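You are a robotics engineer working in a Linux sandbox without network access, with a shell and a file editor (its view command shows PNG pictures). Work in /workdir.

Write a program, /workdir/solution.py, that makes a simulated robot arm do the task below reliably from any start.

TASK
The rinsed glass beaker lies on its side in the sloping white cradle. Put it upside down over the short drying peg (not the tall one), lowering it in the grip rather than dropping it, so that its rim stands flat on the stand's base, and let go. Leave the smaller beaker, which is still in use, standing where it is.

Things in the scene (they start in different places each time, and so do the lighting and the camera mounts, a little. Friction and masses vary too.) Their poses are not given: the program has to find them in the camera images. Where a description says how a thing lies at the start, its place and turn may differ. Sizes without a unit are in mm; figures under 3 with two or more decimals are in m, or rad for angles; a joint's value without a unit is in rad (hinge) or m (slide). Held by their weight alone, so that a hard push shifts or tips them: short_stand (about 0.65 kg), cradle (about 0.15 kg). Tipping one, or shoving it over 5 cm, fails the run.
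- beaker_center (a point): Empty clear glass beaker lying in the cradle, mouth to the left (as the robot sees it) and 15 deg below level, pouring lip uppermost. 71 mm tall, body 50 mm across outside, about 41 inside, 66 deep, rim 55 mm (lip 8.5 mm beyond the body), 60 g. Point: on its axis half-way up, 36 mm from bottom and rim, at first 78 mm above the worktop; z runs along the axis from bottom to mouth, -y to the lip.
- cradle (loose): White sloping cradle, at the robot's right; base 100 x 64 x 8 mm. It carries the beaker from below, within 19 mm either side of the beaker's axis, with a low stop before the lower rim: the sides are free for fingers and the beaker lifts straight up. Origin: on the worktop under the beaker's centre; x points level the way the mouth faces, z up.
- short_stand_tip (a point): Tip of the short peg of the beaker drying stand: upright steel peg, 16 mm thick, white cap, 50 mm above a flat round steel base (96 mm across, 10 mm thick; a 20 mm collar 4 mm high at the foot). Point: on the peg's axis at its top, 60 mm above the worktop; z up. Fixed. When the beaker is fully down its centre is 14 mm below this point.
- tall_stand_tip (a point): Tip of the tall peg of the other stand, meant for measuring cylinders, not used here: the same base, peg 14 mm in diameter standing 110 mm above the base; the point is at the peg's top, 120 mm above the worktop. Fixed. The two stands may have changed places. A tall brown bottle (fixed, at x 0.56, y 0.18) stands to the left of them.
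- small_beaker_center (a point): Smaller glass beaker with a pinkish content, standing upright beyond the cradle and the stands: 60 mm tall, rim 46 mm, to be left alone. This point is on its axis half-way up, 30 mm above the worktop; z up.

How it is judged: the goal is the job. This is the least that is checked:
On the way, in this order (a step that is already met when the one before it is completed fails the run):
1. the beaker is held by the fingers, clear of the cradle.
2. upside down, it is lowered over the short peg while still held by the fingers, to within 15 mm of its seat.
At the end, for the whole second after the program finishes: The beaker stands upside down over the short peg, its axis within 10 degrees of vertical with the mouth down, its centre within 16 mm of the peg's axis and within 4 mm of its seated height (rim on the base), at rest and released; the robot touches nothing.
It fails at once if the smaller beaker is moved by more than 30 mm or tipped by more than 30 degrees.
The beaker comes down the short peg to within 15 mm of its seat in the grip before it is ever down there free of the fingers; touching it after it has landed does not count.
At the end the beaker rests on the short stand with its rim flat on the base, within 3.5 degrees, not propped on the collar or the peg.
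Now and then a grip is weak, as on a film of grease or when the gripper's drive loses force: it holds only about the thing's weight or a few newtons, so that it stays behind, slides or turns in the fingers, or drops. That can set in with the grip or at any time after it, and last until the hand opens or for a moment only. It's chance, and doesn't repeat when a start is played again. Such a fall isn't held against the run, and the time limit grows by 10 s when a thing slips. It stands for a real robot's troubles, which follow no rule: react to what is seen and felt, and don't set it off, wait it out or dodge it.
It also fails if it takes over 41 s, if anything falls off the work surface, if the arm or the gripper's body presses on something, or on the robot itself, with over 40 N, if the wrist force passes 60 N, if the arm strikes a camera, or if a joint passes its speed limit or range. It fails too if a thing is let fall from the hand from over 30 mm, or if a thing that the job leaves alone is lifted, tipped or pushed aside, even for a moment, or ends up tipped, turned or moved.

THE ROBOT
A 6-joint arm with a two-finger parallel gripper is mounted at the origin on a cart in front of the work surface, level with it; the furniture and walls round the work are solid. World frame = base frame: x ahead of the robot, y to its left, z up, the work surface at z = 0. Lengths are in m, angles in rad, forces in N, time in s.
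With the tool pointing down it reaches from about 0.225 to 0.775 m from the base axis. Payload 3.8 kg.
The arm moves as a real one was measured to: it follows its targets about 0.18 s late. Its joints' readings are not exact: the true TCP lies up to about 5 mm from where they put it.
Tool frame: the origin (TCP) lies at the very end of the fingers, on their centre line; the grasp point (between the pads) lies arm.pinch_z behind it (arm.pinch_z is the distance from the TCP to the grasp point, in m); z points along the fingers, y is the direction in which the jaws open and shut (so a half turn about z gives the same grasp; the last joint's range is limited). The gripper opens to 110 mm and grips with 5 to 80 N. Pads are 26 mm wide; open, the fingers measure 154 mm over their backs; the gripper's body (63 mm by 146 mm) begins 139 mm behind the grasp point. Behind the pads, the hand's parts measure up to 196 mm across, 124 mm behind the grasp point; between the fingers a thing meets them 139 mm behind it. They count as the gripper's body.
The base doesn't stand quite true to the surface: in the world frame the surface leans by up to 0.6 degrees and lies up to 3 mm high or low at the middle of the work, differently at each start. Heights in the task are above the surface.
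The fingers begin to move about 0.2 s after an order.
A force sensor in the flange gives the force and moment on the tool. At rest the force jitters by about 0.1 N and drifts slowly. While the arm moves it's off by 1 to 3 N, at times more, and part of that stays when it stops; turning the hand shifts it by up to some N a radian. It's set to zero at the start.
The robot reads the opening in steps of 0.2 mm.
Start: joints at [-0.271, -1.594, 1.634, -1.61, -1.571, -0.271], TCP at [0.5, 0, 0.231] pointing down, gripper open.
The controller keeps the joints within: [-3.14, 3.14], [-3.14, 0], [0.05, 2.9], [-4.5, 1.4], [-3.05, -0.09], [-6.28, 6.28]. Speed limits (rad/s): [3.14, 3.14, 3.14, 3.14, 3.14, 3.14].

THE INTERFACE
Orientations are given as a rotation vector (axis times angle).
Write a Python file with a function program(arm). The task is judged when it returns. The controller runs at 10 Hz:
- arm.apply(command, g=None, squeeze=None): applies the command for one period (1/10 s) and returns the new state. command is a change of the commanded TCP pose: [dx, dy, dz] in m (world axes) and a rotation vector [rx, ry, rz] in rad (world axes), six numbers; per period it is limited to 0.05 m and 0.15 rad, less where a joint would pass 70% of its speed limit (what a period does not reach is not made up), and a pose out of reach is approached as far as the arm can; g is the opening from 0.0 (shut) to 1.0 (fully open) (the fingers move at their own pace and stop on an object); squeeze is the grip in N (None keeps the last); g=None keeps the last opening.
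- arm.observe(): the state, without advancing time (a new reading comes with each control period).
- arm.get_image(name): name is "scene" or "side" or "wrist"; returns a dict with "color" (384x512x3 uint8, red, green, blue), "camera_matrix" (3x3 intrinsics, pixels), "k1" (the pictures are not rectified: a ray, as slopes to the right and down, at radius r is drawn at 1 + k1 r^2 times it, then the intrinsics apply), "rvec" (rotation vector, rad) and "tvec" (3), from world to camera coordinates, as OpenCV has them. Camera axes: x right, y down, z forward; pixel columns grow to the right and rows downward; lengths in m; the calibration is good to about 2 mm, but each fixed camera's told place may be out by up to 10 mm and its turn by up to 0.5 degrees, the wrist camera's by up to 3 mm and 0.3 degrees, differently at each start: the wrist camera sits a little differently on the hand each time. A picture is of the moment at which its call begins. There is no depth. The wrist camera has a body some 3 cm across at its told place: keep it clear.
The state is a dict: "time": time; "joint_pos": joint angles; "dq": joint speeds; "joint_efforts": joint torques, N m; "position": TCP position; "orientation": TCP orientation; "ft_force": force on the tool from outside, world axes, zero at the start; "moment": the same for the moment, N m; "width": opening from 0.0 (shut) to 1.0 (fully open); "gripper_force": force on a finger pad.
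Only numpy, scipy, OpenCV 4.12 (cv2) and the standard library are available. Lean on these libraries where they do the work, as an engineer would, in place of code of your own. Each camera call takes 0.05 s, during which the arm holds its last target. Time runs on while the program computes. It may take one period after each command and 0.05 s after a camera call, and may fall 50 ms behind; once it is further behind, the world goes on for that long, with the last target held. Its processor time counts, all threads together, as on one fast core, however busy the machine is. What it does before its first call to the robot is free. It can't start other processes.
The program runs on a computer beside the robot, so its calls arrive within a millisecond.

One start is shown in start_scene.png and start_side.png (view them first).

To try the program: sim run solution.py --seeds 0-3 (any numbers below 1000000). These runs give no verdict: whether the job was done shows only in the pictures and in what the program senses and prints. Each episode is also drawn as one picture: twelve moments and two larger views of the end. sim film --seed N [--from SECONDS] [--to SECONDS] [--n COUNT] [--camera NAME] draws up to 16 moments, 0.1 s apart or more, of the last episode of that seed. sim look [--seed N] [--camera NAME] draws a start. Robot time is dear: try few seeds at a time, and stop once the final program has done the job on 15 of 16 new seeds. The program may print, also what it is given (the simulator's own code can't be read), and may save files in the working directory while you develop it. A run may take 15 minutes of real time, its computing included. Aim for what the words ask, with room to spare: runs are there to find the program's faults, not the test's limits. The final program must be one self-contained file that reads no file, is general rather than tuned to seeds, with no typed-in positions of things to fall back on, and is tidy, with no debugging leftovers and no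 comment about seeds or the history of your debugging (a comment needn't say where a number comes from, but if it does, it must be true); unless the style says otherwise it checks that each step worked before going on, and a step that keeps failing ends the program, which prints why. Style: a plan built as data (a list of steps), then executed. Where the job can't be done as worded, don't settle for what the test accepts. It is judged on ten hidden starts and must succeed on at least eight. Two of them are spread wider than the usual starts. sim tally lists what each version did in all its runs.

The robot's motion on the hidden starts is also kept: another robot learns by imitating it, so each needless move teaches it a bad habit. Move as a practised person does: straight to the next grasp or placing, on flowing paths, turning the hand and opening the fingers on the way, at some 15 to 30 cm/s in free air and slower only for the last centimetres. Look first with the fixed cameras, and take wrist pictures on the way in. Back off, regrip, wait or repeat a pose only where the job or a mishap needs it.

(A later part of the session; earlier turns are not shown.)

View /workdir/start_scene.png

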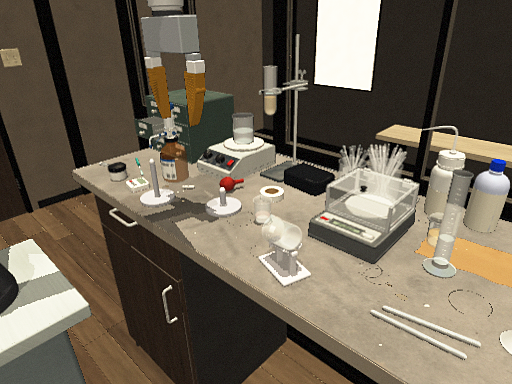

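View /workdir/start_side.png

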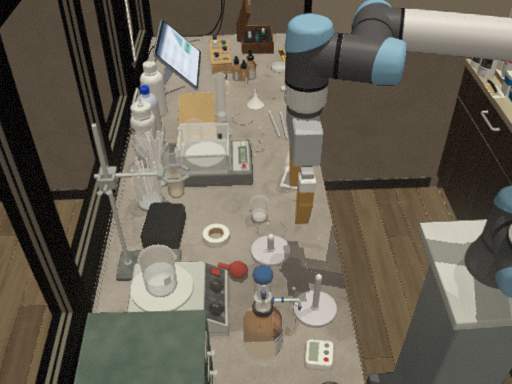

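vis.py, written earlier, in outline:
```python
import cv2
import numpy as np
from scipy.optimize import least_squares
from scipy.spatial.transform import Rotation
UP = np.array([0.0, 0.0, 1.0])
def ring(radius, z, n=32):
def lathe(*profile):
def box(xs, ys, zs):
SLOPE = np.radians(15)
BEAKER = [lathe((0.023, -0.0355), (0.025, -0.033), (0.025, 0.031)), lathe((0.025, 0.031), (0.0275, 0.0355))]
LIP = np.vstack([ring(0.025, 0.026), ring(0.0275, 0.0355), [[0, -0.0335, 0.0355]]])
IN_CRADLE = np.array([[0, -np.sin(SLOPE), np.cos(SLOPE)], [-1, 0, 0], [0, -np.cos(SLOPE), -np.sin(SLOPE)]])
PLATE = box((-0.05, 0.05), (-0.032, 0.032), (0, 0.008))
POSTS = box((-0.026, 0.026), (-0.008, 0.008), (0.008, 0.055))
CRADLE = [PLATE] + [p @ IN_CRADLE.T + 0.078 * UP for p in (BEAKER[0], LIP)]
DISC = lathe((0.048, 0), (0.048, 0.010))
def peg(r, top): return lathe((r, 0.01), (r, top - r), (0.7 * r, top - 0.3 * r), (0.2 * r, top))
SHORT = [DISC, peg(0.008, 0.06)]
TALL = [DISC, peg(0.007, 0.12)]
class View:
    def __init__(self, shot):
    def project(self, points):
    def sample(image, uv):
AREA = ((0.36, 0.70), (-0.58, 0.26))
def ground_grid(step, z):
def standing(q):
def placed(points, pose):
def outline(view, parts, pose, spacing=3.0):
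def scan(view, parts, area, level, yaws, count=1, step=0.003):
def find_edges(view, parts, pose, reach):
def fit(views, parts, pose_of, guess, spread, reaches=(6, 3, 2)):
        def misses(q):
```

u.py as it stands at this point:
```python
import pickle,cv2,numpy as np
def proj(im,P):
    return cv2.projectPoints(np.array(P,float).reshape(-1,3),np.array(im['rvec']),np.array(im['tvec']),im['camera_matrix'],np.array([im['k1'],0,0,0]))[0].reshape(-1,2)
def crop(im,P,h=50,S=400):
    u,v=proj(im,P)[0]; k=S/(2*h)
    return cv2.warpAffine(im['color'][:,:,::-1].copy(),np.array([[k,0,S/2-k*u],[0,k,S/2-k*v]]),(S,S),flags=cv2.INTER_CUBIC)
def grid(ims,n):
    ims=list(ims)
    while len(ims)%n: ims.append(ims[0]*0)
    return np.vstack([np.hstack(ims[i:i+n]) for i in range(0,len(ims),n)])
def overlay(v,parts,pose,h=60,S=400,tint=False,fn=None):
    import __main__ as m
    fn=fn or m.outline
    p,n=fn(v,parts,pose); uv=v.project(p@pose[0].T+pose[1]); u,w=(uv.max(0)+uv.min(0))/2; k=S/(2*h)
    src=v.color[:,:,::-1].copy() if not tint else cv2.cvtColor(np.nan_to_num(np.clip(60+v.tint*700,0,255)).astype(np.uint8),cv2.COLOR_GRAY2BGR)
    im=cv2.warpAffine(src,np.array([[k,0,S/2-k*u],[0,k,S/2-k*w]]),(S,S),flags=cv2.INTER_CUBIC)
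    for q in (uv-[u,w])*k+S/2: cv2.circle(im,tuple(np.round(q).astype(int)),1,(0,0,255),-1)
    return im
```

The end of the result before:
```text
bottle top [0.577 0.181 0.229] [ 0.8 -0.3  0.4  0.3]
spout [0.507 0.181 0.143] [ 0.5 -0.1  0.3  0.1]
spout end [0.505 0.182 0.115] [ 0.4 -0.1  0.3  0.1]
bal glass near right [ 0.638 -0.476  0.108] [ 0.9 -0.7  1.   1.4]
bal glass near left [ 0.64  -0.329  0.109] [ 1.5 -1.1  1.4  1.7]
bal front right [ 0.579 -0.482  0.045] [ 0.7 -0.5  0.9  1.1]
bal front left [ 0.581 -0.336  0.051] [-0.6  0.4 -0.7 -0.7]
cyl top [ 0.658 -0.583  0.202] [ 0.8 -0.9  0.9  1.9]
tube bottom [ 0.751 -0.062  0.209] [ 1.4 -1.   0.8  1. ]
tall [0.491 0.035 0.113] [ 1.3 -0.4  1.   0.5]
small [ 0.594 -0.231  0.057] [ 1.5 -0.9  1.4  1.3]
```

```bash
cd /workdir; cat > mot.py <<'E'

from scipy.interpolate import BSpline

def hand_frame(pose):
    """Rotation and grasp point of a hand pose (x, y, z, heading, tilt)."""
    pose=np.asarray(pose)
    return Rotation.from_euler("ZY", np.stack([pose[..., 3], np.pi - pose[..., 4]], -1)).as_matrix(), pose[..., :3]

def joints(poses):
    R, p = hand_frame(poses)
    x, z = R[:, :, 0], R[:, :, 2]
    wrist = p - 0.322 * z
    pan = np.arctan2(wrist[:, 1], wrist[:, 0]) - np.arcsin(np.minimum(0.134 / np.hypot(*wrist[:, :2].T), 1))
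    out = np.c_[np.cos(pan), np.sin(pan), 0 * pan]
    across = np.cross(UP, out)
    link = np.cross(z, across)
    link /= np.linalg.norm(link, axis=1, keepdims=True)
    r, h = np.vecdot(wrist - 0.1 * link, out), wrist[:, 2] - 0.1 * link[:, 2] - 0.163
    elbow = np.arccos(np.clip((r * r + h * h - 0.425**2 - 0.392**2) / (2 * 0.425 * 0.392), -1, 1))
    lift = -np.arctan2(h, r) - np.arctan2(0.392 * np.sin(elbow), 0.425 + 0.392 * np.cos(elbow))
    pitch = np.arctan2(-link[:, 2], np.vecdot(link, out)) - np.pi / 2
    roll = np.unwrap(np.arctan2(np.vecdot(np.cross(x, link), z), -np.vecdot(link, x)))
    return np.c_[pan, lift, elbow, pitch - lift - elbow, -np.arccos(np.vecdot(z, across)), roll]

def curve(points, n=80):
    points = np.array(points, float)
    k = min(2, len(points) - 1)
    knots = np.r_[np.zeros(k), np.linspace(0, 1, len(points) - k + 1), np.ones(k)]
    return BSpline(knots, points, k)(np.linspace(0, 1, n))

def timing(path, end_speed=0.0, first=0.0):
    d = np.abs(np.diff(path, axis=0))
    dist = np.linalg.norm(d[:, :3], axis=1)
    left = np.cumsum(dist[::-1])[::-1]
    speed = np.minimum(0.28, 0.06 + 2.5 * left)
    dt = np.max([dist / speed, np.hypot(d[:, 3], d[:, 4]) / 0.9, np.abs(np.diff(joints(path), axis=0)).max(1) / 1.3], axis=0) + 1e-6
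    done = np.cumsum(dt) - dt / 2
    ease = np.minimum(np.sqrt(done / 0.2), np.sqrt((dt.sum() - done) / 0.08))
    return np.r_[0, np.cumsum(dt / np.minimum(ease, 1))]

class Robot:
    def __init__(self, arm):
        self.arm = arm
        self.state = arm.observe()
        R = Rotation.from_rotvec(self.state["orientation"]).as_matrix()
        self.pose = np.r_[self.state["position"] - arm.pinch_z * R[:, 2], np.arctan2(-R[0, 1], R[1, 1]), 0]
    def command(self, pose, g=None, squeeze=None):
        (R0, p0), (R1, p1) = hand_frame(self.pose), hand_frame(pose)
        move = p1 - p0 + self.arm.pinch_z * (R1 - R0)[:, 2]
        self.state = self.arm.apply(np.r_[move, Rotation.from_matrix(R1 @ R0.T).as_rotvec()], g, squeeze)
        self.pose = np.array(pose)
    def look(self, name):
        return View(self.arm.get_image(name))
    def follow(self, path, watch=None, g=None):
        times = timing(path)
        t, shift, goal, lost = 0.0, np.zeros(5), path[-1], 0.0
        limit = np.array([.006, .006, .006, .04, .04])
        while t < times[-1] or np.abs(goal - self.pose).max() > 1e-6:
            t += 0.1 + lost
            shift += np.clip(goal - path[-1] - shift, -limit, limit)
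            self.command(np.array([np.interp(t, times, c) for c in path.T]) + shift, g)
            now = self.state["time"]
            if watch and t < times[-1]:
                goal = watch(times[-1] - t)
            lost = min(self.arm.observe()["time"] - now, 0.05)
E
cat > main1.py <<'E'

def program(arm):
    np.set_printoptions(precision=4,suppress=True,linewidth=200)
    rb=Robot(arm)
    V={n:rb.look(n) for n in ['scene','side','wrist']}
    v=V['scene']
    st=[];offs=[]
    for sc,q in scan(v,[DISC],AREA,0.005,[0],2):
        q=fit([v],[DISC],standing,q,np.array([.01,.01,.002,.2]),(4,2))[0]
        a=[fit([v],m,standing,q,np.array([.001,.001,.001,.2]),(2,))[1] for m in (SHORT,TALL)]
        w=scan(V['wrist'],[DISC],[(c-.035,c+.035) for c in q[:2]],0.005,[0])[0][1]
        w,ok,seen=fit([V['wrist']],[DISC],standing,w,np.array([.01,.01,.002,.2]),(4,2))
        print(q,a,w,ok,seen)
        offs.append(w-q); st.append((a[0]-a[1],w))
    short=max(st,key=lambda x:x[0])[1]
    c=scan(v,[PLATE],(AREA[0],(-.56,-.2)),0.005,np.radians(np.arange(30,151,10)),6)
    r=[(sc,*fit([v],CRADLE,standing,q,np.array([.01,.01,.002,.2]),(4,2))) for sc,q in c]
    cr=max(r,key=lambda x:x[0]+x[2])[1]; cr[:2]+=np.mean(offs,0)[:2]
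    print('cradle',cr)
    TH=np.radians(40)
    def grasp(): 
        h=np.array([np.cos(cr[3]),np.sin(cr[3]),0]); a=np.cos(SLOPE)*h-np.sin(SLOPE)*UP
        return np.r_[cr[:3]+0.078*UP-0.003*a,cr[3],TH]
    def watch(left):
        nonlocal cr
        if left<2.0:
            w=rb.look('wrist')
            q,ok,seen=fit([w],CRADLE,standing,cr,np.array([.01,.01,.003,.1]),(10,4,2))
            print(round(left,2),q,round(ok,2),round(seen,2))
            if ok>.6 and seen>.6: cr=q
        return grasp()
    g=grasp(); s=rb.pose
    mid=np.r_[(s[:2]+g[:2])/2,0.24,g[3]*.75,0.1]
    rb.follow(curve([s,mid,np.r_[g[:2],0.22,g[3],TH*.8],g+[0,0,.07,0,0],g]),watch,g=0.75)
    rb.look('wrist')
    for i in range(9):
        rb.command(rb.pose,0,20); print(rb.state['width'],rb.state['gripper_force'],rb.state['ft_force'])
    rb.look('wrist')
    hd=np.radians(150) if short[1]>0 else rb.pose[3]
    e=np.r_[short[:2],short[2]+0.01+0.0355+0.003,hd,TH-np.radians(75)]
    s=rb.pose
    up=e+[0,0,.012,0,0]
    def watch(left):
        w=rb.look('wrist'); q,ok,seen=fit([w],[DISC],standing,short,np.array([.01,.01,.003,.1]),(6,2))
        print(round(left,2),q,round(ok,2),round(seen,2),rb.state['width'],rb.state['gripper_force'],rb.state['ft_force'])
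        return up
    rb.follow(curve([s,s+[0,0,.06,0,0],np.r_[(s[:2]*.8+e[:2]*.2),.21,s[3],s[4]*.6],np.r_[e[:2],.21,e[3:]],e+[0,0,.08,0,0],up]),watch)
    rb.command(rb.pose);rb.command(rb.pose)
    f0=rb.state['ft_force']
    for i in range(20):
        rb.command(rb.pose-[0,0,.0015,0,0]); print(rb.pose[2]-e[2],rb.state['position'],rb.state['ft_force']-f0,rb.state['moment'])
        if (rb.state['ft_force']-f0)[2]>3: break
    for i in range(4):
        rb.command(rb.pose); print(rb.state['position'],rb.state['ft_force']-f0)
    rb.look('wrist');rb.look('scene')
    for i in range(6):
        rb.command(rb.pose,.68); print(rb.state['width'],rb.state['ft_force']-f0)
    rb.follow(curve([rb.pose,rb.pose+[0,0,.09,0,0]]))
    [rb.look(n) for n in ['scene','side','wrist']]
E
cat > rec.py <<'E'

import pickle as _pk, glob as _gl
class _Rec:
    def __init__(s,a): s.a=a; s.log=[]; s.pinch_z=a.pinch_z
    def observe(s): return s.a.observe()
    def apply(s,c,g=None,squeeze=None):
        st=s.a.apply(c,g,squeeze); s.log.append(('cmd',st,(c,g))); return st
    def get_image(s,n):
        st=s.a.observe(); im=s.a.get_image(n); s.log.append((n,st,im)); return im
_prog=program
def program(arm):
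    r=_Rec(arm)
    try: _prog(r)
    finally:
        k=len(_gl.glob('/workdir/d/run*.pkl')); _pk.dump(r.log,open(f'/workdir/d/run{k}.pkl','wb')); print('log',k)
E
cat vis.py mot.py main1.py rec.py > dev.py; sim run dev.py --seeds 3
```

```text
seed 3: ran (10.7 s)
  peaks (forces smoothed over 0.04 s; joint_speed as a share of its limit): {'wrist_N': 18.86, 'joint_speed': 0.46}
  printed:
    [ 0.4838 -0.2054 -0.0002 -0.0374] [np.float64(1.0), np.float64(0.7777777777777778)] [ 0.4927 -0.2042 -0.001  -0.0149] 1.0 1.0
    [ 0.4833  0.027   0.     -0.0122] [np.float64(0.9705882352941176), np.float64(0.9743589743589743)] [0.4964 0.035  0.0002 0.0027] 1.0 1.0
    cradle [ 0.5089 -0.4046 -0.0006  1.3777]
    1.9 [ 0.5041 -0.4148  0.      1.3388] 0.65 0.3
    1.75 [ 0.5089 -0.4046 -0.0006  1.3777] 0.0 0.28
    1.6 [ 0.5089 -0.4046 -0.0006  1.3777] 0.0 0.28
    1.45 [ 0.5089 -0.4046 -0.0006  1.3777] 0.0 0.09
    1.3 [ 0.5035 -0.416  -0.0001  1.3333] 1.0 0.29
    1.15 [ 0.503  -0.4166 -0.0011  1.3257] 1.0 0.43
    1.0 [ 0.5026 -0.416  -0.0023  1.3291] 0.96 0.8
    0.85 [ 0.5029 -0.4161 -0.0027  1.3226] 0.85 0.97
    0.7 [ 0.5028 -0.4163 -0.0022  1.3255] 0.96 1.0
    0.55 [ 0.5029 -0.4126  0.0017  1.3252] 0.95 1.0
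    0.4 [ 0.5021 -0.4157  0.0063  1.3279] 0.88 1.0
    0.25 [ 0.5016 -0.4161  0.007   1.3237] 0.89 1.0
    0.1 [ 0.5013 -0.4161  0.0061  1.3248] 0.85 1.0
    0.7496470588235293 0.0 [-1.3786 -0.3921 -0.2278]
    0.7496470588235293 0.0 [-1.1888 -0.455   0.0297]
    0.5152941176470588 0.0 [-1.0645 -0.4686  0.0806]
    0.4305882352941176 19.994919065246677 [-1.7658 -0.3531  1.6295]
    0.4305882352941176 19.995065801551277 [-1.914  -0.4839  1.8624]
    0.4305882352941176 19.995081525023295 [-1.9351 -0.3806  2.1834]
    0.4305882352941176 19.995107416734044 [-1.914  -0.4922  1.9446]
    0.4305882352941176 19.995110017540014 [-2.0029 -0.0897  1.8333]
    0.4305882352941176 19.995105176394503 [-1.9834 -0.4884  1.9964]
    2.42 [ 0.4901 -0.2048 -0.0043 -0.0182] 0.95 1.0 0.4305882352941176 19.9940458269805 [-1.1152 -0.5973 -0.9577]
    2.27 [ 0.4902 -0.2049 -0.0042 -0.0043] 0.95 1.0 0.4305882352941176 19.994123143682316 [-1.1455 -0.7304 -3.15  ]
    2.12 [ 0.4902 -0.2053 -0.0038 -0.0113] 0.93 1.0 0.4305882352941176 19.994015648796307 [-0.9651 -1.4168 -3.2482]
    1.97 [ 0.4903 -0.2055 -0.0036 -0.0278] 0.99 1.0 0.4305882352941176 19.994013663829186 [-2.487  -2.7401 -1.9467]
    1.82 [ 0.4903 -0.2058 -0.0037 -0.0022] 1.0 1.0 0.4305882352941176 19.994041699649223 [-1.5317 -1.6748  0.3201]
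    1.67 [ 0.4905 -0.206  -0.0031 -0.0191] 1.0 1.0 0.4305882352941176 19.994064954795885 [-1.0819 -1.9001 -0.5499]
    1.52 [ 0.4906 -0.2062 -0.0025 -0.0106] 1.0 1.0 0.4305882352941176 19.994095332200796 [-2.132  -1.2214 -1.1865]
    1.37 [ 0.4908 -0.2063 -0.0019 -0.0134] 1.0 1.0 0.4305882352941176 19.994110597732675 [-1.116  -2.2675 -0.9965]
    1.22 [ 0.4909 -0.2062 -0.0013 -0.0158] 1.0 1.0 0.4305882352941176 19.994160634607958 [-2.0257 -2.0602 -0.7193]
    1.07 [ 0.4911 -0.2057 -0.0011 -0.0109] 1.0 1.0 0.4305882352941176 19.994216577570114 [-0.7533 -1.5785 -0.1912]
    0.92 [ 0.4913 -0.2051 -0.0012 -0.0173] 1.0 1.0 0.4305882352941176 19.99430353770979 [-1.6958 -1.9557 -0.8675]
    0.77 [ 0.4911 -0.205  -0.002  -0.0062] 1.0 1.0 0.4305882352941176 19.994313806304564 [-0.8966 -1.1366  1.1822]
    0.62 [ 0.4909 -0.2052 -0.003  -0.0156] 1.0 1.0 0.4305882352941176 19.994320666649124 [-1.5719  0.5605  1.3045]
    0.47 [ 0.4909 -0.2056 -0.0034 -0.0076] 1.0 1.0 0.4305882352941176 19.99433556739792 [-0.7794  1.0745 -0.0579]
    0.32 [ 0.4909 -0.2058 -0.0035 -0.0018] 0.95 1.0 0.4305882352941176 19.994397609540144 [-1.066  -0.4747 -1.0968]
    0.17 [ 0.4909 -0.2059 -0.0036 -0.0077] 0.94 1.0 0.4305882352941176 19.99444615861637 [-1.6022  0.2199 -0.961 ]
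    0.02 [ 0.4909 -0.206  -0.0036 -0.0021] 0.94 1.0 0.4305882352941176 19.99438250049353 [-1.0622  0.4317 -2.0713]
    0.010499999999999995 [ 0.4901 -0.2147  0.0441] [-0.5872 -0.3668 -0.1602] [ 1.5587 -0.3733 -0.0063]
    0.008999999999999994 [ 0.4901 -0.2147  0.0432] [-0.5767 -0.2079 -0.2964] [ 1.5613 -0.3706 -0.0089]
    0.007499999999999993 [ 0.4901 -0.2147  0.0419] [-0.173  -0.5092  0.138 ] [ 1.5659 -0.3721  0.0007]
    0.0059999999999999915 [ 0.4901 -0.2147  0.0405] [ 0.1425 -0.6303 -0.6256] [ 1.5723 -0.3843  0.0051]
    0.00449999999999999 [ 0.4902 -0.2149  0.0393] [-0.3951  0.0669  7.0029] [ 0.4317  0.1278 -0.1443]
    [ 0.4906 -0.2154  0.0388] [-1.8853  0.8124 14.3048]
    [ 0.4908 -0.2156  0.0386] [-2.2496  1.2548 17.4865]
    [ 0.4909 -0.2157  0.0385] [-2.1763  1.2029 18.1765]
    [ 0.4909 -0.2157  0.0385] [-2.2047  0.9956 18.7613]
    0.4305882352941176 [-2.1671  1.2035 18.8264]
    0.4305882352941176 [-2.4758  1.1473 18.8109]
    0.619764705882353 [-0.2735 -0.595   0.3106]
    0.672 [-0.2786 -0.6453  0.3874]
    0.6790588235294118 [-0.2232 -0.5175  0.2752]
    0.680470588235294 [-0.2031 -0.6305  0.2707]
    log 0
seed 3 drawn, picture: /workdir/pics/film_10_3.png
1 run
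```

View /workdir/pics/film_10_3.png

```bash
cd /workdir; cat > t2.py <<'E'
from vis import *
from u import *
L=pickle.load(open('d/run0.pkl','rb'))
W=[View(x[2]) for x in L if x[0]=='wrist']
print(len(W))
q=[0.5027,-0.416,-0.002,1.325]
o=[overlay(W[i],CRADLE,standing(q),110) for i in (8,10,12,14)]
o+=[overlay(W[i],CRADLE,standing(q),110,tint=True) for i in (8,10,12,14)]
ii=(15,21,28,33)
o+=[cv2.resize(W[i].color[100:340,130:370,::-1],(400,400),interpolation=cv2.INTER_CUBIC) for i in ii]
o+=[cv2.cvtColor(cv2.resize(np.nan_to_num(np.clip(60+W[i].tint*700,0,255)).astype(np.uint8)[100:340,130:370],(400,400),interpolation=cv2.INTER_CUBIC),cv2.COLOR_GRAY2BGR) for i in ii]
cv2.imwrite('d/a.png',grid(o,4))
E
python3 t2.py
```

View /workdir/d/a.png

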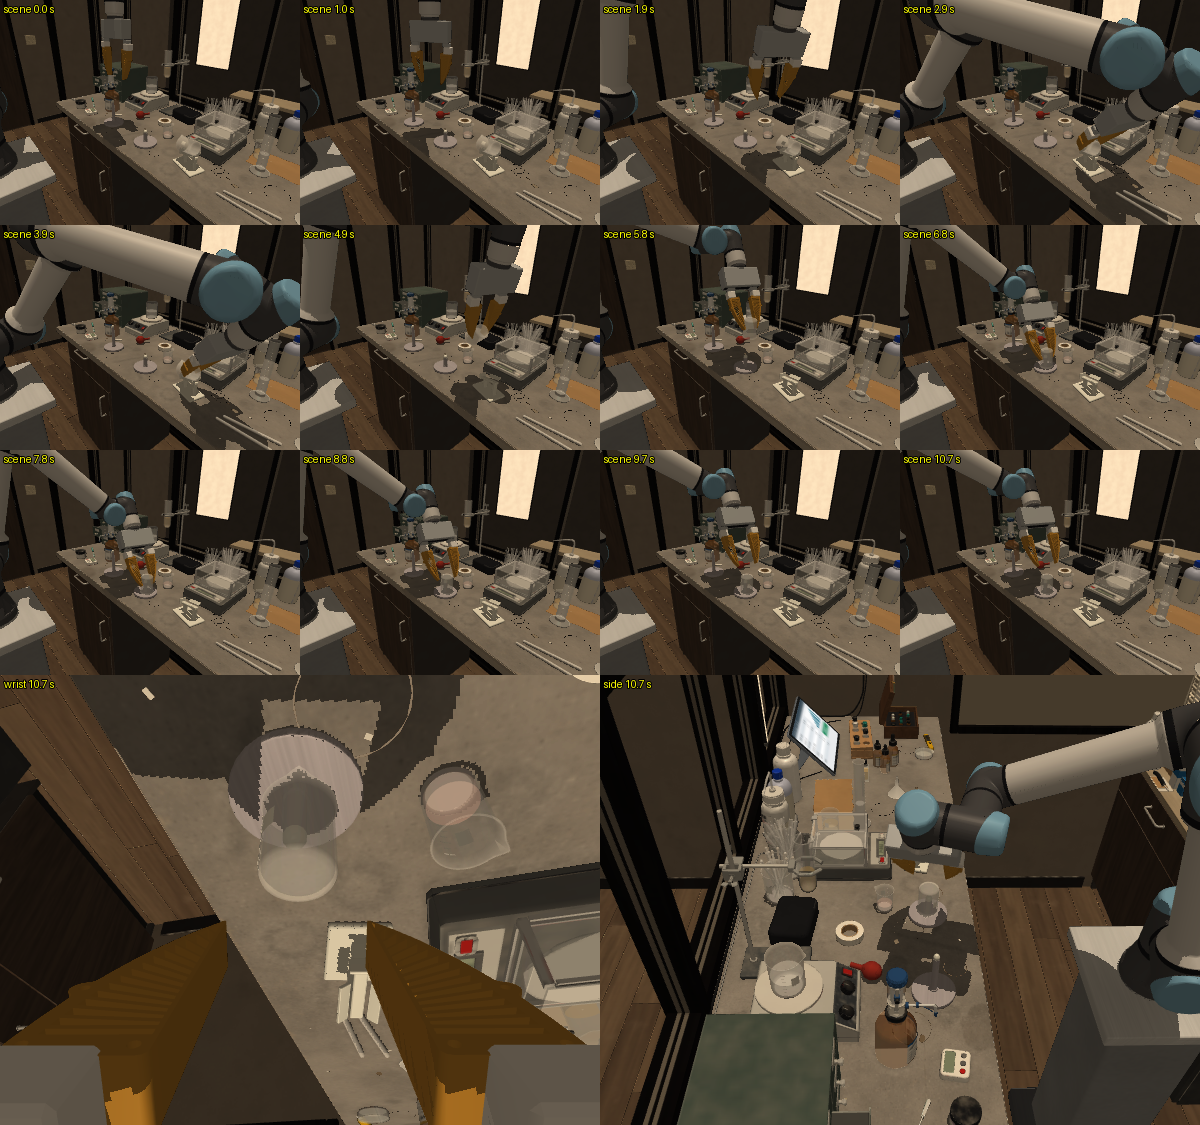

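```text
35
```

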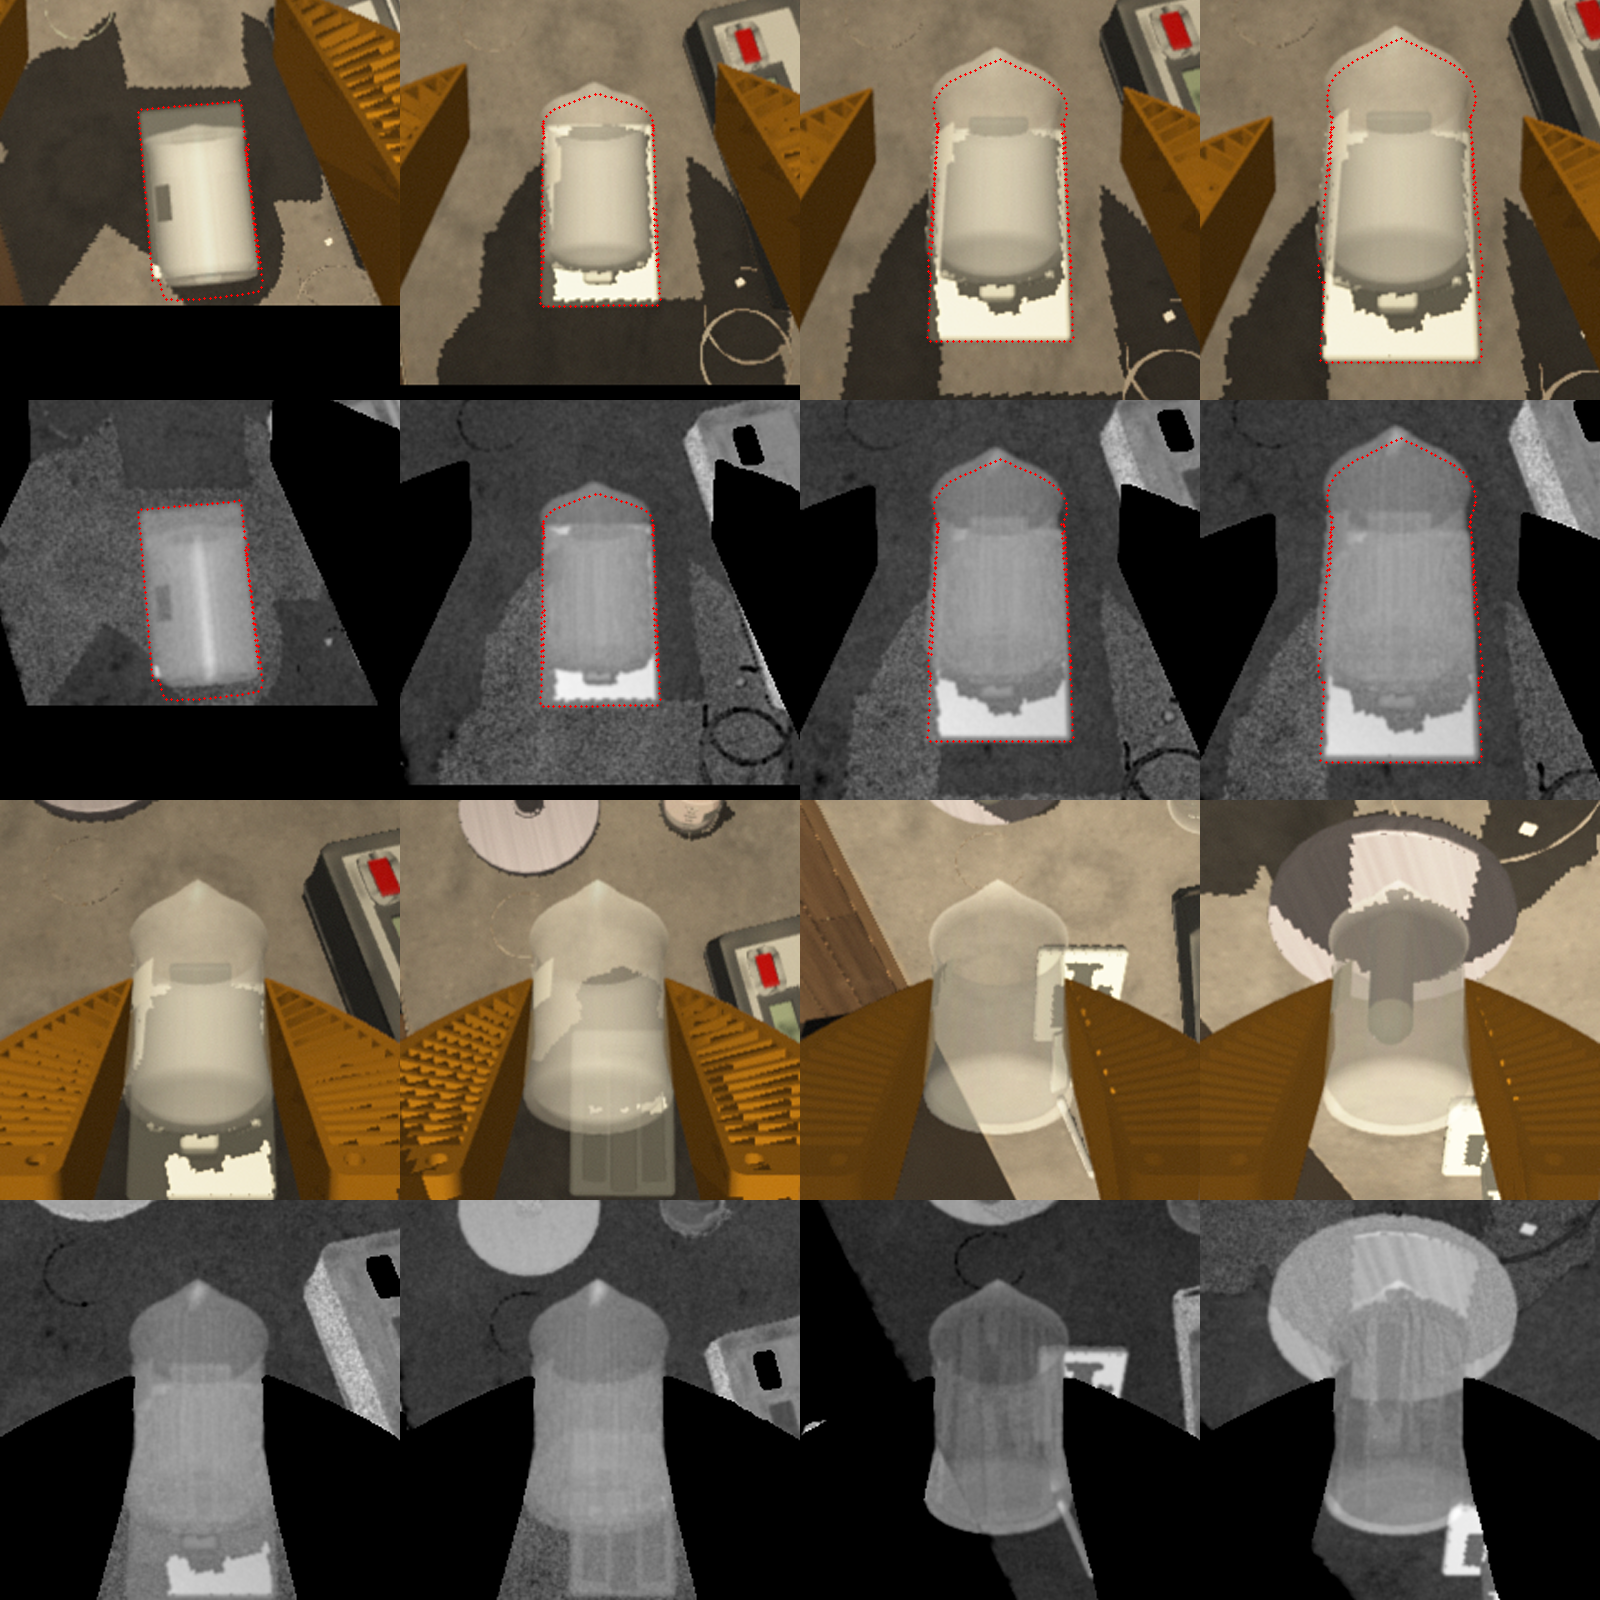

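```bash
cd /workdir; cat > t2.py <<'E'
from vis import *
from u import *
import time
from scipy.optimize import differential_evolution
np.set_printoptions(precision=4,suppress=True,linewidth=200)
L=pickle.load(open('d/run0.pkl','rb'))
W=[View(x[2]) for x in L if x[0]=='wrist']
S=[x[1] for x in L if x[0]=='wrist']
q=[0.5027,-0.416,-0.002,1.325]
for dx in (0,.002,.003,.004,.005):
  for dz in (-.002,-.001,0,.002):
    M=[PLATE]+[p+[dx,0,dz] for p in CRADLE[1:]]
    r=fit(W[6:15],M,standing,q,np.array([.01,.01,.005,.1]),(4,2,2)); print(dx,dz,r[0],round(r[1],3))
o=[cv2.resize(W[i].color[130:320,185:315,::-1],None,fx=5,fy=5,interpolation=cv2.INTER_CUBIC) for i in (17,26,30)]
cv2.imwrite('d/a.png',grid(o,3))
E
python3 t2.py
```

View /workdir/d/a.png

```text
0 -0.002 [ 0.5019 -0.4154  0.0057  1.3289] 0.815
0 -0.001 [ 0.5019 -0.4154  0.0049  1.3287] 0.844
0 0 [ 0.5019 -0.4155  0.0042  1.3282] 0.848
0 0.002 [ 0.5019 -0.4157  0.0027  1.3278] 0.855
0.002 -0.002 [ 0.5018 -0.4157  0.0037  1.3301] 0.879
0.002 -0.001 [ 0.5018 -0.4157  0.0029  1.3298] 0.886
0.002 0 [ 0.5019 -0.4158  0.0021  1.3298] 0.884
0.002 0.002 [ 0.5019 -0.4158  0.0005  1.3286] 0.888
0.003 -0.002 [ 0.5019 -0.4158  0.0024  1.3311] 0.898
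0.003 -0.001 [ 0.5019 -0.4158  0.0017  1.3304] 0.901
0.003 0 [ 0.5019 -0.4158  0.0008  1.3298] 0.905
0.003 0.002 [ 0.5019 -0.4159 -0.0008  1.3295] 0.902
0.004 -0.002 [ 0.5019 -0.4158  0.0012  1.3312] 0.899
0.004 -0.001 [ 0.5019 -0.4159  0.0003  1.3307] 0.904
0.004 0 [ 0.5019 -0.4159 -0.0005  1.331 ] 0.908
0.004 0.002 [ 0.5019 -0.4159 -0.0021  1.3315] 0.907
0.005 -0.002 [ 0.5019 -0.4159 -0.0004  1.3324] 0.914
0.005 -0.001 [ 0.5019 -0.4159 -0.0011  1.332 ] 0.914
0.005 0 [ 0.5019 -0.416  -0.0019  1.3317] 0.914
0.005 0.002 [ 0.502  -0.416  -0.0035  1.3318] 0.911
```

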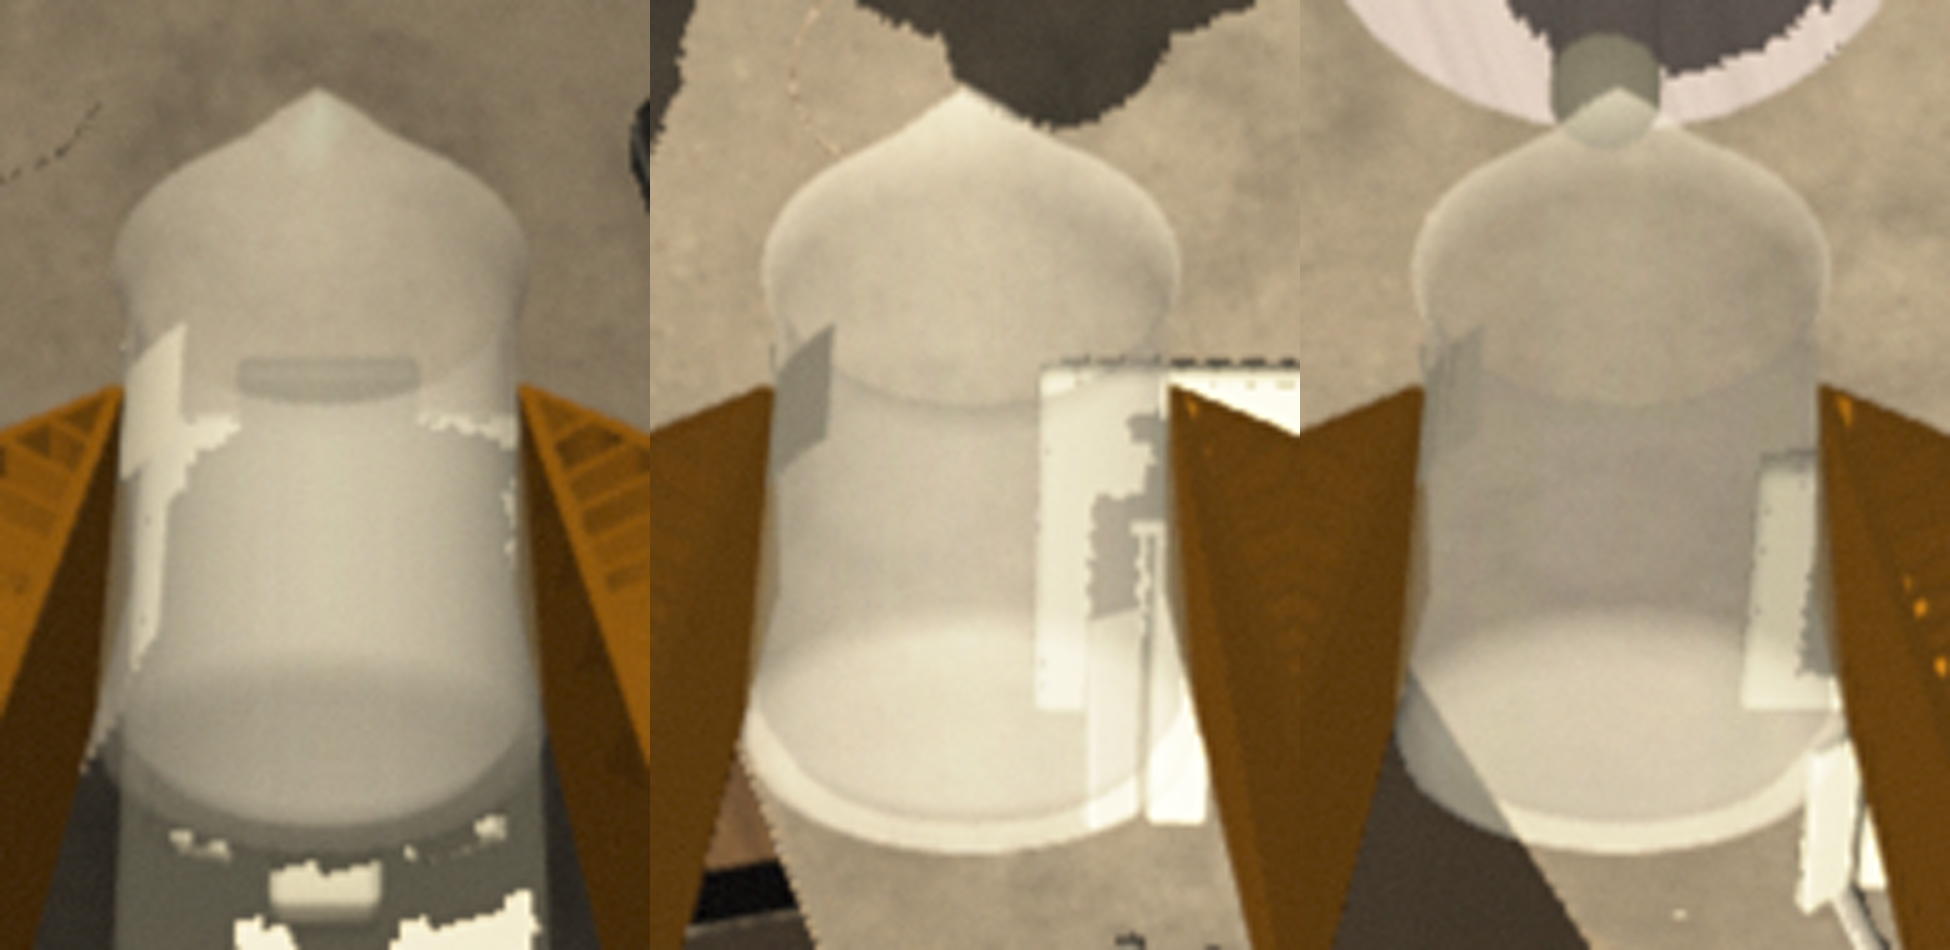

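```bash
cd /workdir; cat > vis2.py <<'E'
from scipy.optimize import differential_evolution

def grain(view):
    """Edge direction field (doubled angle), near 1 in length on any clear edge of tint or brightness."""
    rgb = np.log(cv2.GaussianBlur(view.color.astype(np.float32), (0, 0), 0.9) + 20)
    field, power = 0, 1.0
    for channel, noise in ((rgb[..., 2] - rgb[..., 0], 0.006), (rgb.sum(-1), 0.03)):
        gx, gy = (cv2.Sobel(channel, -1, *d, scale=1 / (8 * noise)) for d in ((1, 0), (0, 1)))
        field = field + np.dstack([gx * gx - gy * gy, 2 * gx * gy])
        power = power + gx * gx + gy * gy
    return field / cv2.dilate(power, np.ones((3, 3)))[..., None]

CIRCLES=[(0.0275,0.035),(0.024,-0.0345),(0.022,-0.0305)]
def beaker_axes(heading, pitch):
    axis = np.stack([np.sin(pitch) * np.cos(heading), np.sin(pitch) * np.sin(heading), -np.cos(pitch)], -1)
    return axis

def curves(view, q, circles=CIRCLES):
    centre, axis = q[:3].T[:, None], beaker_axes(q[3], q[4])[:, None]
    side = np.cross(axis, centre + view.R.T @ view.t)
    side /= np.linalg.norm(side, axis=-1, keepdims=True)
    front = np.cross(axis, side)
    a = np.linspace(0, 2 * np.pi, 20, endpoint=False)[:, None]+.157
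    radial, around = np.cos(a) * side + np.sin(a) * front, np.cos(a) * front - np.sin(a) * side
    z = np.linspace(-0.026, 0.022, 6)[:, None]
    points = [centre + h * axis + r * radial for r, h in circles] + [centre + z * axis + s * 0.025 * side for s in (-1, 1)]
    along = [around] * len(circles) + [axis + 0 * z] * 2
    points, along = np.concatenate(points, 1), np.concatenate(along, 1)
    uv = view.project(points)
    return uv, view.project(points + 1e-4 * along) - uv

def score(view, q, circles=CIRCLES):
    uv, d = curves(view, q, circles)
    f = np.nan_to_num(view.sample(view.grain, uv))
    dx, dy = d[..., 0], d[..., 1]
    return ((f[..., 0] * (dy * dy - dx * dx) - f[..., 1] * 2 * dx * dy) / (dx * dx + dy * dy + 1e-12)).mean(1)
E
cat > t2.py <<'E'
exec(open('vis.py').read()); exec(open('vis2.py').read())
from u import *
import time
np.set_printoptions(precision=4,suppress=True,linewidth=200)
L=pickle.load(open('d/run0.pkl','rb'))
W=[View(x[2]) for x in L if x[0]=='wrist']
S=[x[1] for x in L if x[0]=='wrist']
def hp(s):
    R=Rotation.from_rotvec(s['orientation']).as_matrix(); p=s['position']-.0189*R[:,2]
    hd=np.arctan2(-R[0,1],R[1,1]); return R,p,hd,np.arctan2(R[0,2]*np.cos(hd)+R[1,2]*np.sin(hd),-R[2,2])
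def Q(s,u):
    R,p,hd,th=hp(s); return np.vstack([R@u[:3]+p[:,None],hd+u[3],th+u[4]])
o=[]
for i in range(15,34):
    v=W[i]; t=time.process_time(); v.grain=grain(v); t1=time.process_time()-t
    r=differential_evolution(lambda u:-score(v,Q(S[i],u)),[(-.015,.015),(-.004,.004),(-.02,.02),(-.03,.03),(.2,1)],vectorized=True,updating='deferred',polish=False,maxiter=40,popsize=16,rng=0,tol=0.0)
    print(i,r.x,r.fun,round(t1,3),round(time.process_time()-t,3))
    if i%3==0:
        im=cv2.resize(v.color[130:320,185:315,::-1],None,fx=4,fy=4,interpolation=cv2.INTER_CUBIC)
        for p in curves(v,Q(S[i],r.x[:,None]))[0][0]: cv2.circle(im,tuple(((p-[185,130]+.5)*4).astype(int)),2,(0,0,255),-1)
        g=cv2.resize(np.clip(np.linalg.norm(v.grain,axis=-1)*255,0,255).astype(np.uint8)[130:320,185:315],None,fx=4,fy=4)
        o.append(np.vstack([im,np.dstack([g]*3)]))
cv2.imwrite('d/a.png',grid(o[::2],4))
def f(x):
    return -np.mean([score(W[i],Q(S[i],x[:5,None]),[(0.0275,0.035),x[5:7],x[7:9]])[0] for i in range(15,33)])
r=differential_evolution(f,[(-.008,.008),(-.004,.004),(-.01,.01),(-.04,.04),(.5,.75),(.02,.026),(-.037,-.032),(.019,.025),(-.032,-.027)],maxiter=40,popsize=8,rng=0,polish=False,tol=0); print(r.x,r.fun)
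E
OMP_NUM_THREADS=1 python3 t2.py
```

View /workdir/d/a.png

```text
15 [0.0002 0.     0.0141 0.0078 0.6332] -0.4221712919783879 0.012 0.089
16 [0.0003 0.     0.0141 0.0106 0.6369] -0.4183364080017673 0.015 0.091
17 [ 0.0002  0.0001  0.0151 -0.0102  0.63  ] -0.38487546743950946 0.01 0.082
18 [0.0006 0.0002 0.0159 0.0058 0.6335] -0.45917183924300964 0.009 0.08
19 [0.0006 0.0001 0.016  0.0088 0.6339] -0.4320245397238329 0.012 0.092
20 [ 0.0004  0.0001  0.016  -0.0002  0.6266] -0.46129151849258004 0.01 0.081
21 [ 0.0003 -0.      0.0157  0.0015  0.6272] -0.4965338214303113 0.01 0.082
22 [-0.0001  0.      0.0155  0.0022  0.6151] -0.5444542874673713 0.01 0.105
23 [-0.0001  0.0002  0.0161  0.0238  0.6011] -0.4716722731361934 0.014 0.123
24 [-0.      0.      0.0159 -0.0012  0.6011] -0.46085700632826604 0.014 0.116
25 [-0.0001  0.0001  0.0158  0.003   0.6196] -0.48489963797351227 0.011 0.083
26 [-0.0002  0.      0.0159  0.0079  0.6139] -0.5026659262363586 0.014 0.085
27 [-0.0002 -0.      0.0156  0.0296  0.6169] -0.5021160803063535 0.012 0.084
28 [-0.0001  0.0001  0.0155  0.0291  0.611 ] -0.49841042910007577 0.012 0.083
29 [-0.0002  0.      0.0154 -0.0262  0.611 ] -0.5028592521207718 0.01 0.081
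30 [-0.0004  0.0001  0.0152  0.0161  0.6078] -0.5359992451840584 0.009 0.082
31 [-0.0003  0.      0.0152  0.0034  0.6053] -0.5053210194369913 0.01 0.081
32 [-0.0002  0.0001  0.0151 -0.0084  0.6042] -0.48882459060042194 0.011 0.082
33 [-0.0001  0.0002  0.0147 -0.0054  0.6238] -0.46903103644020877 0.011 0.081
[-0.0015  0.0004  0.0096  0.0001  0.5469  0.023  -0.0331  0.0204 -0.0308] -0.40947991984093224
```

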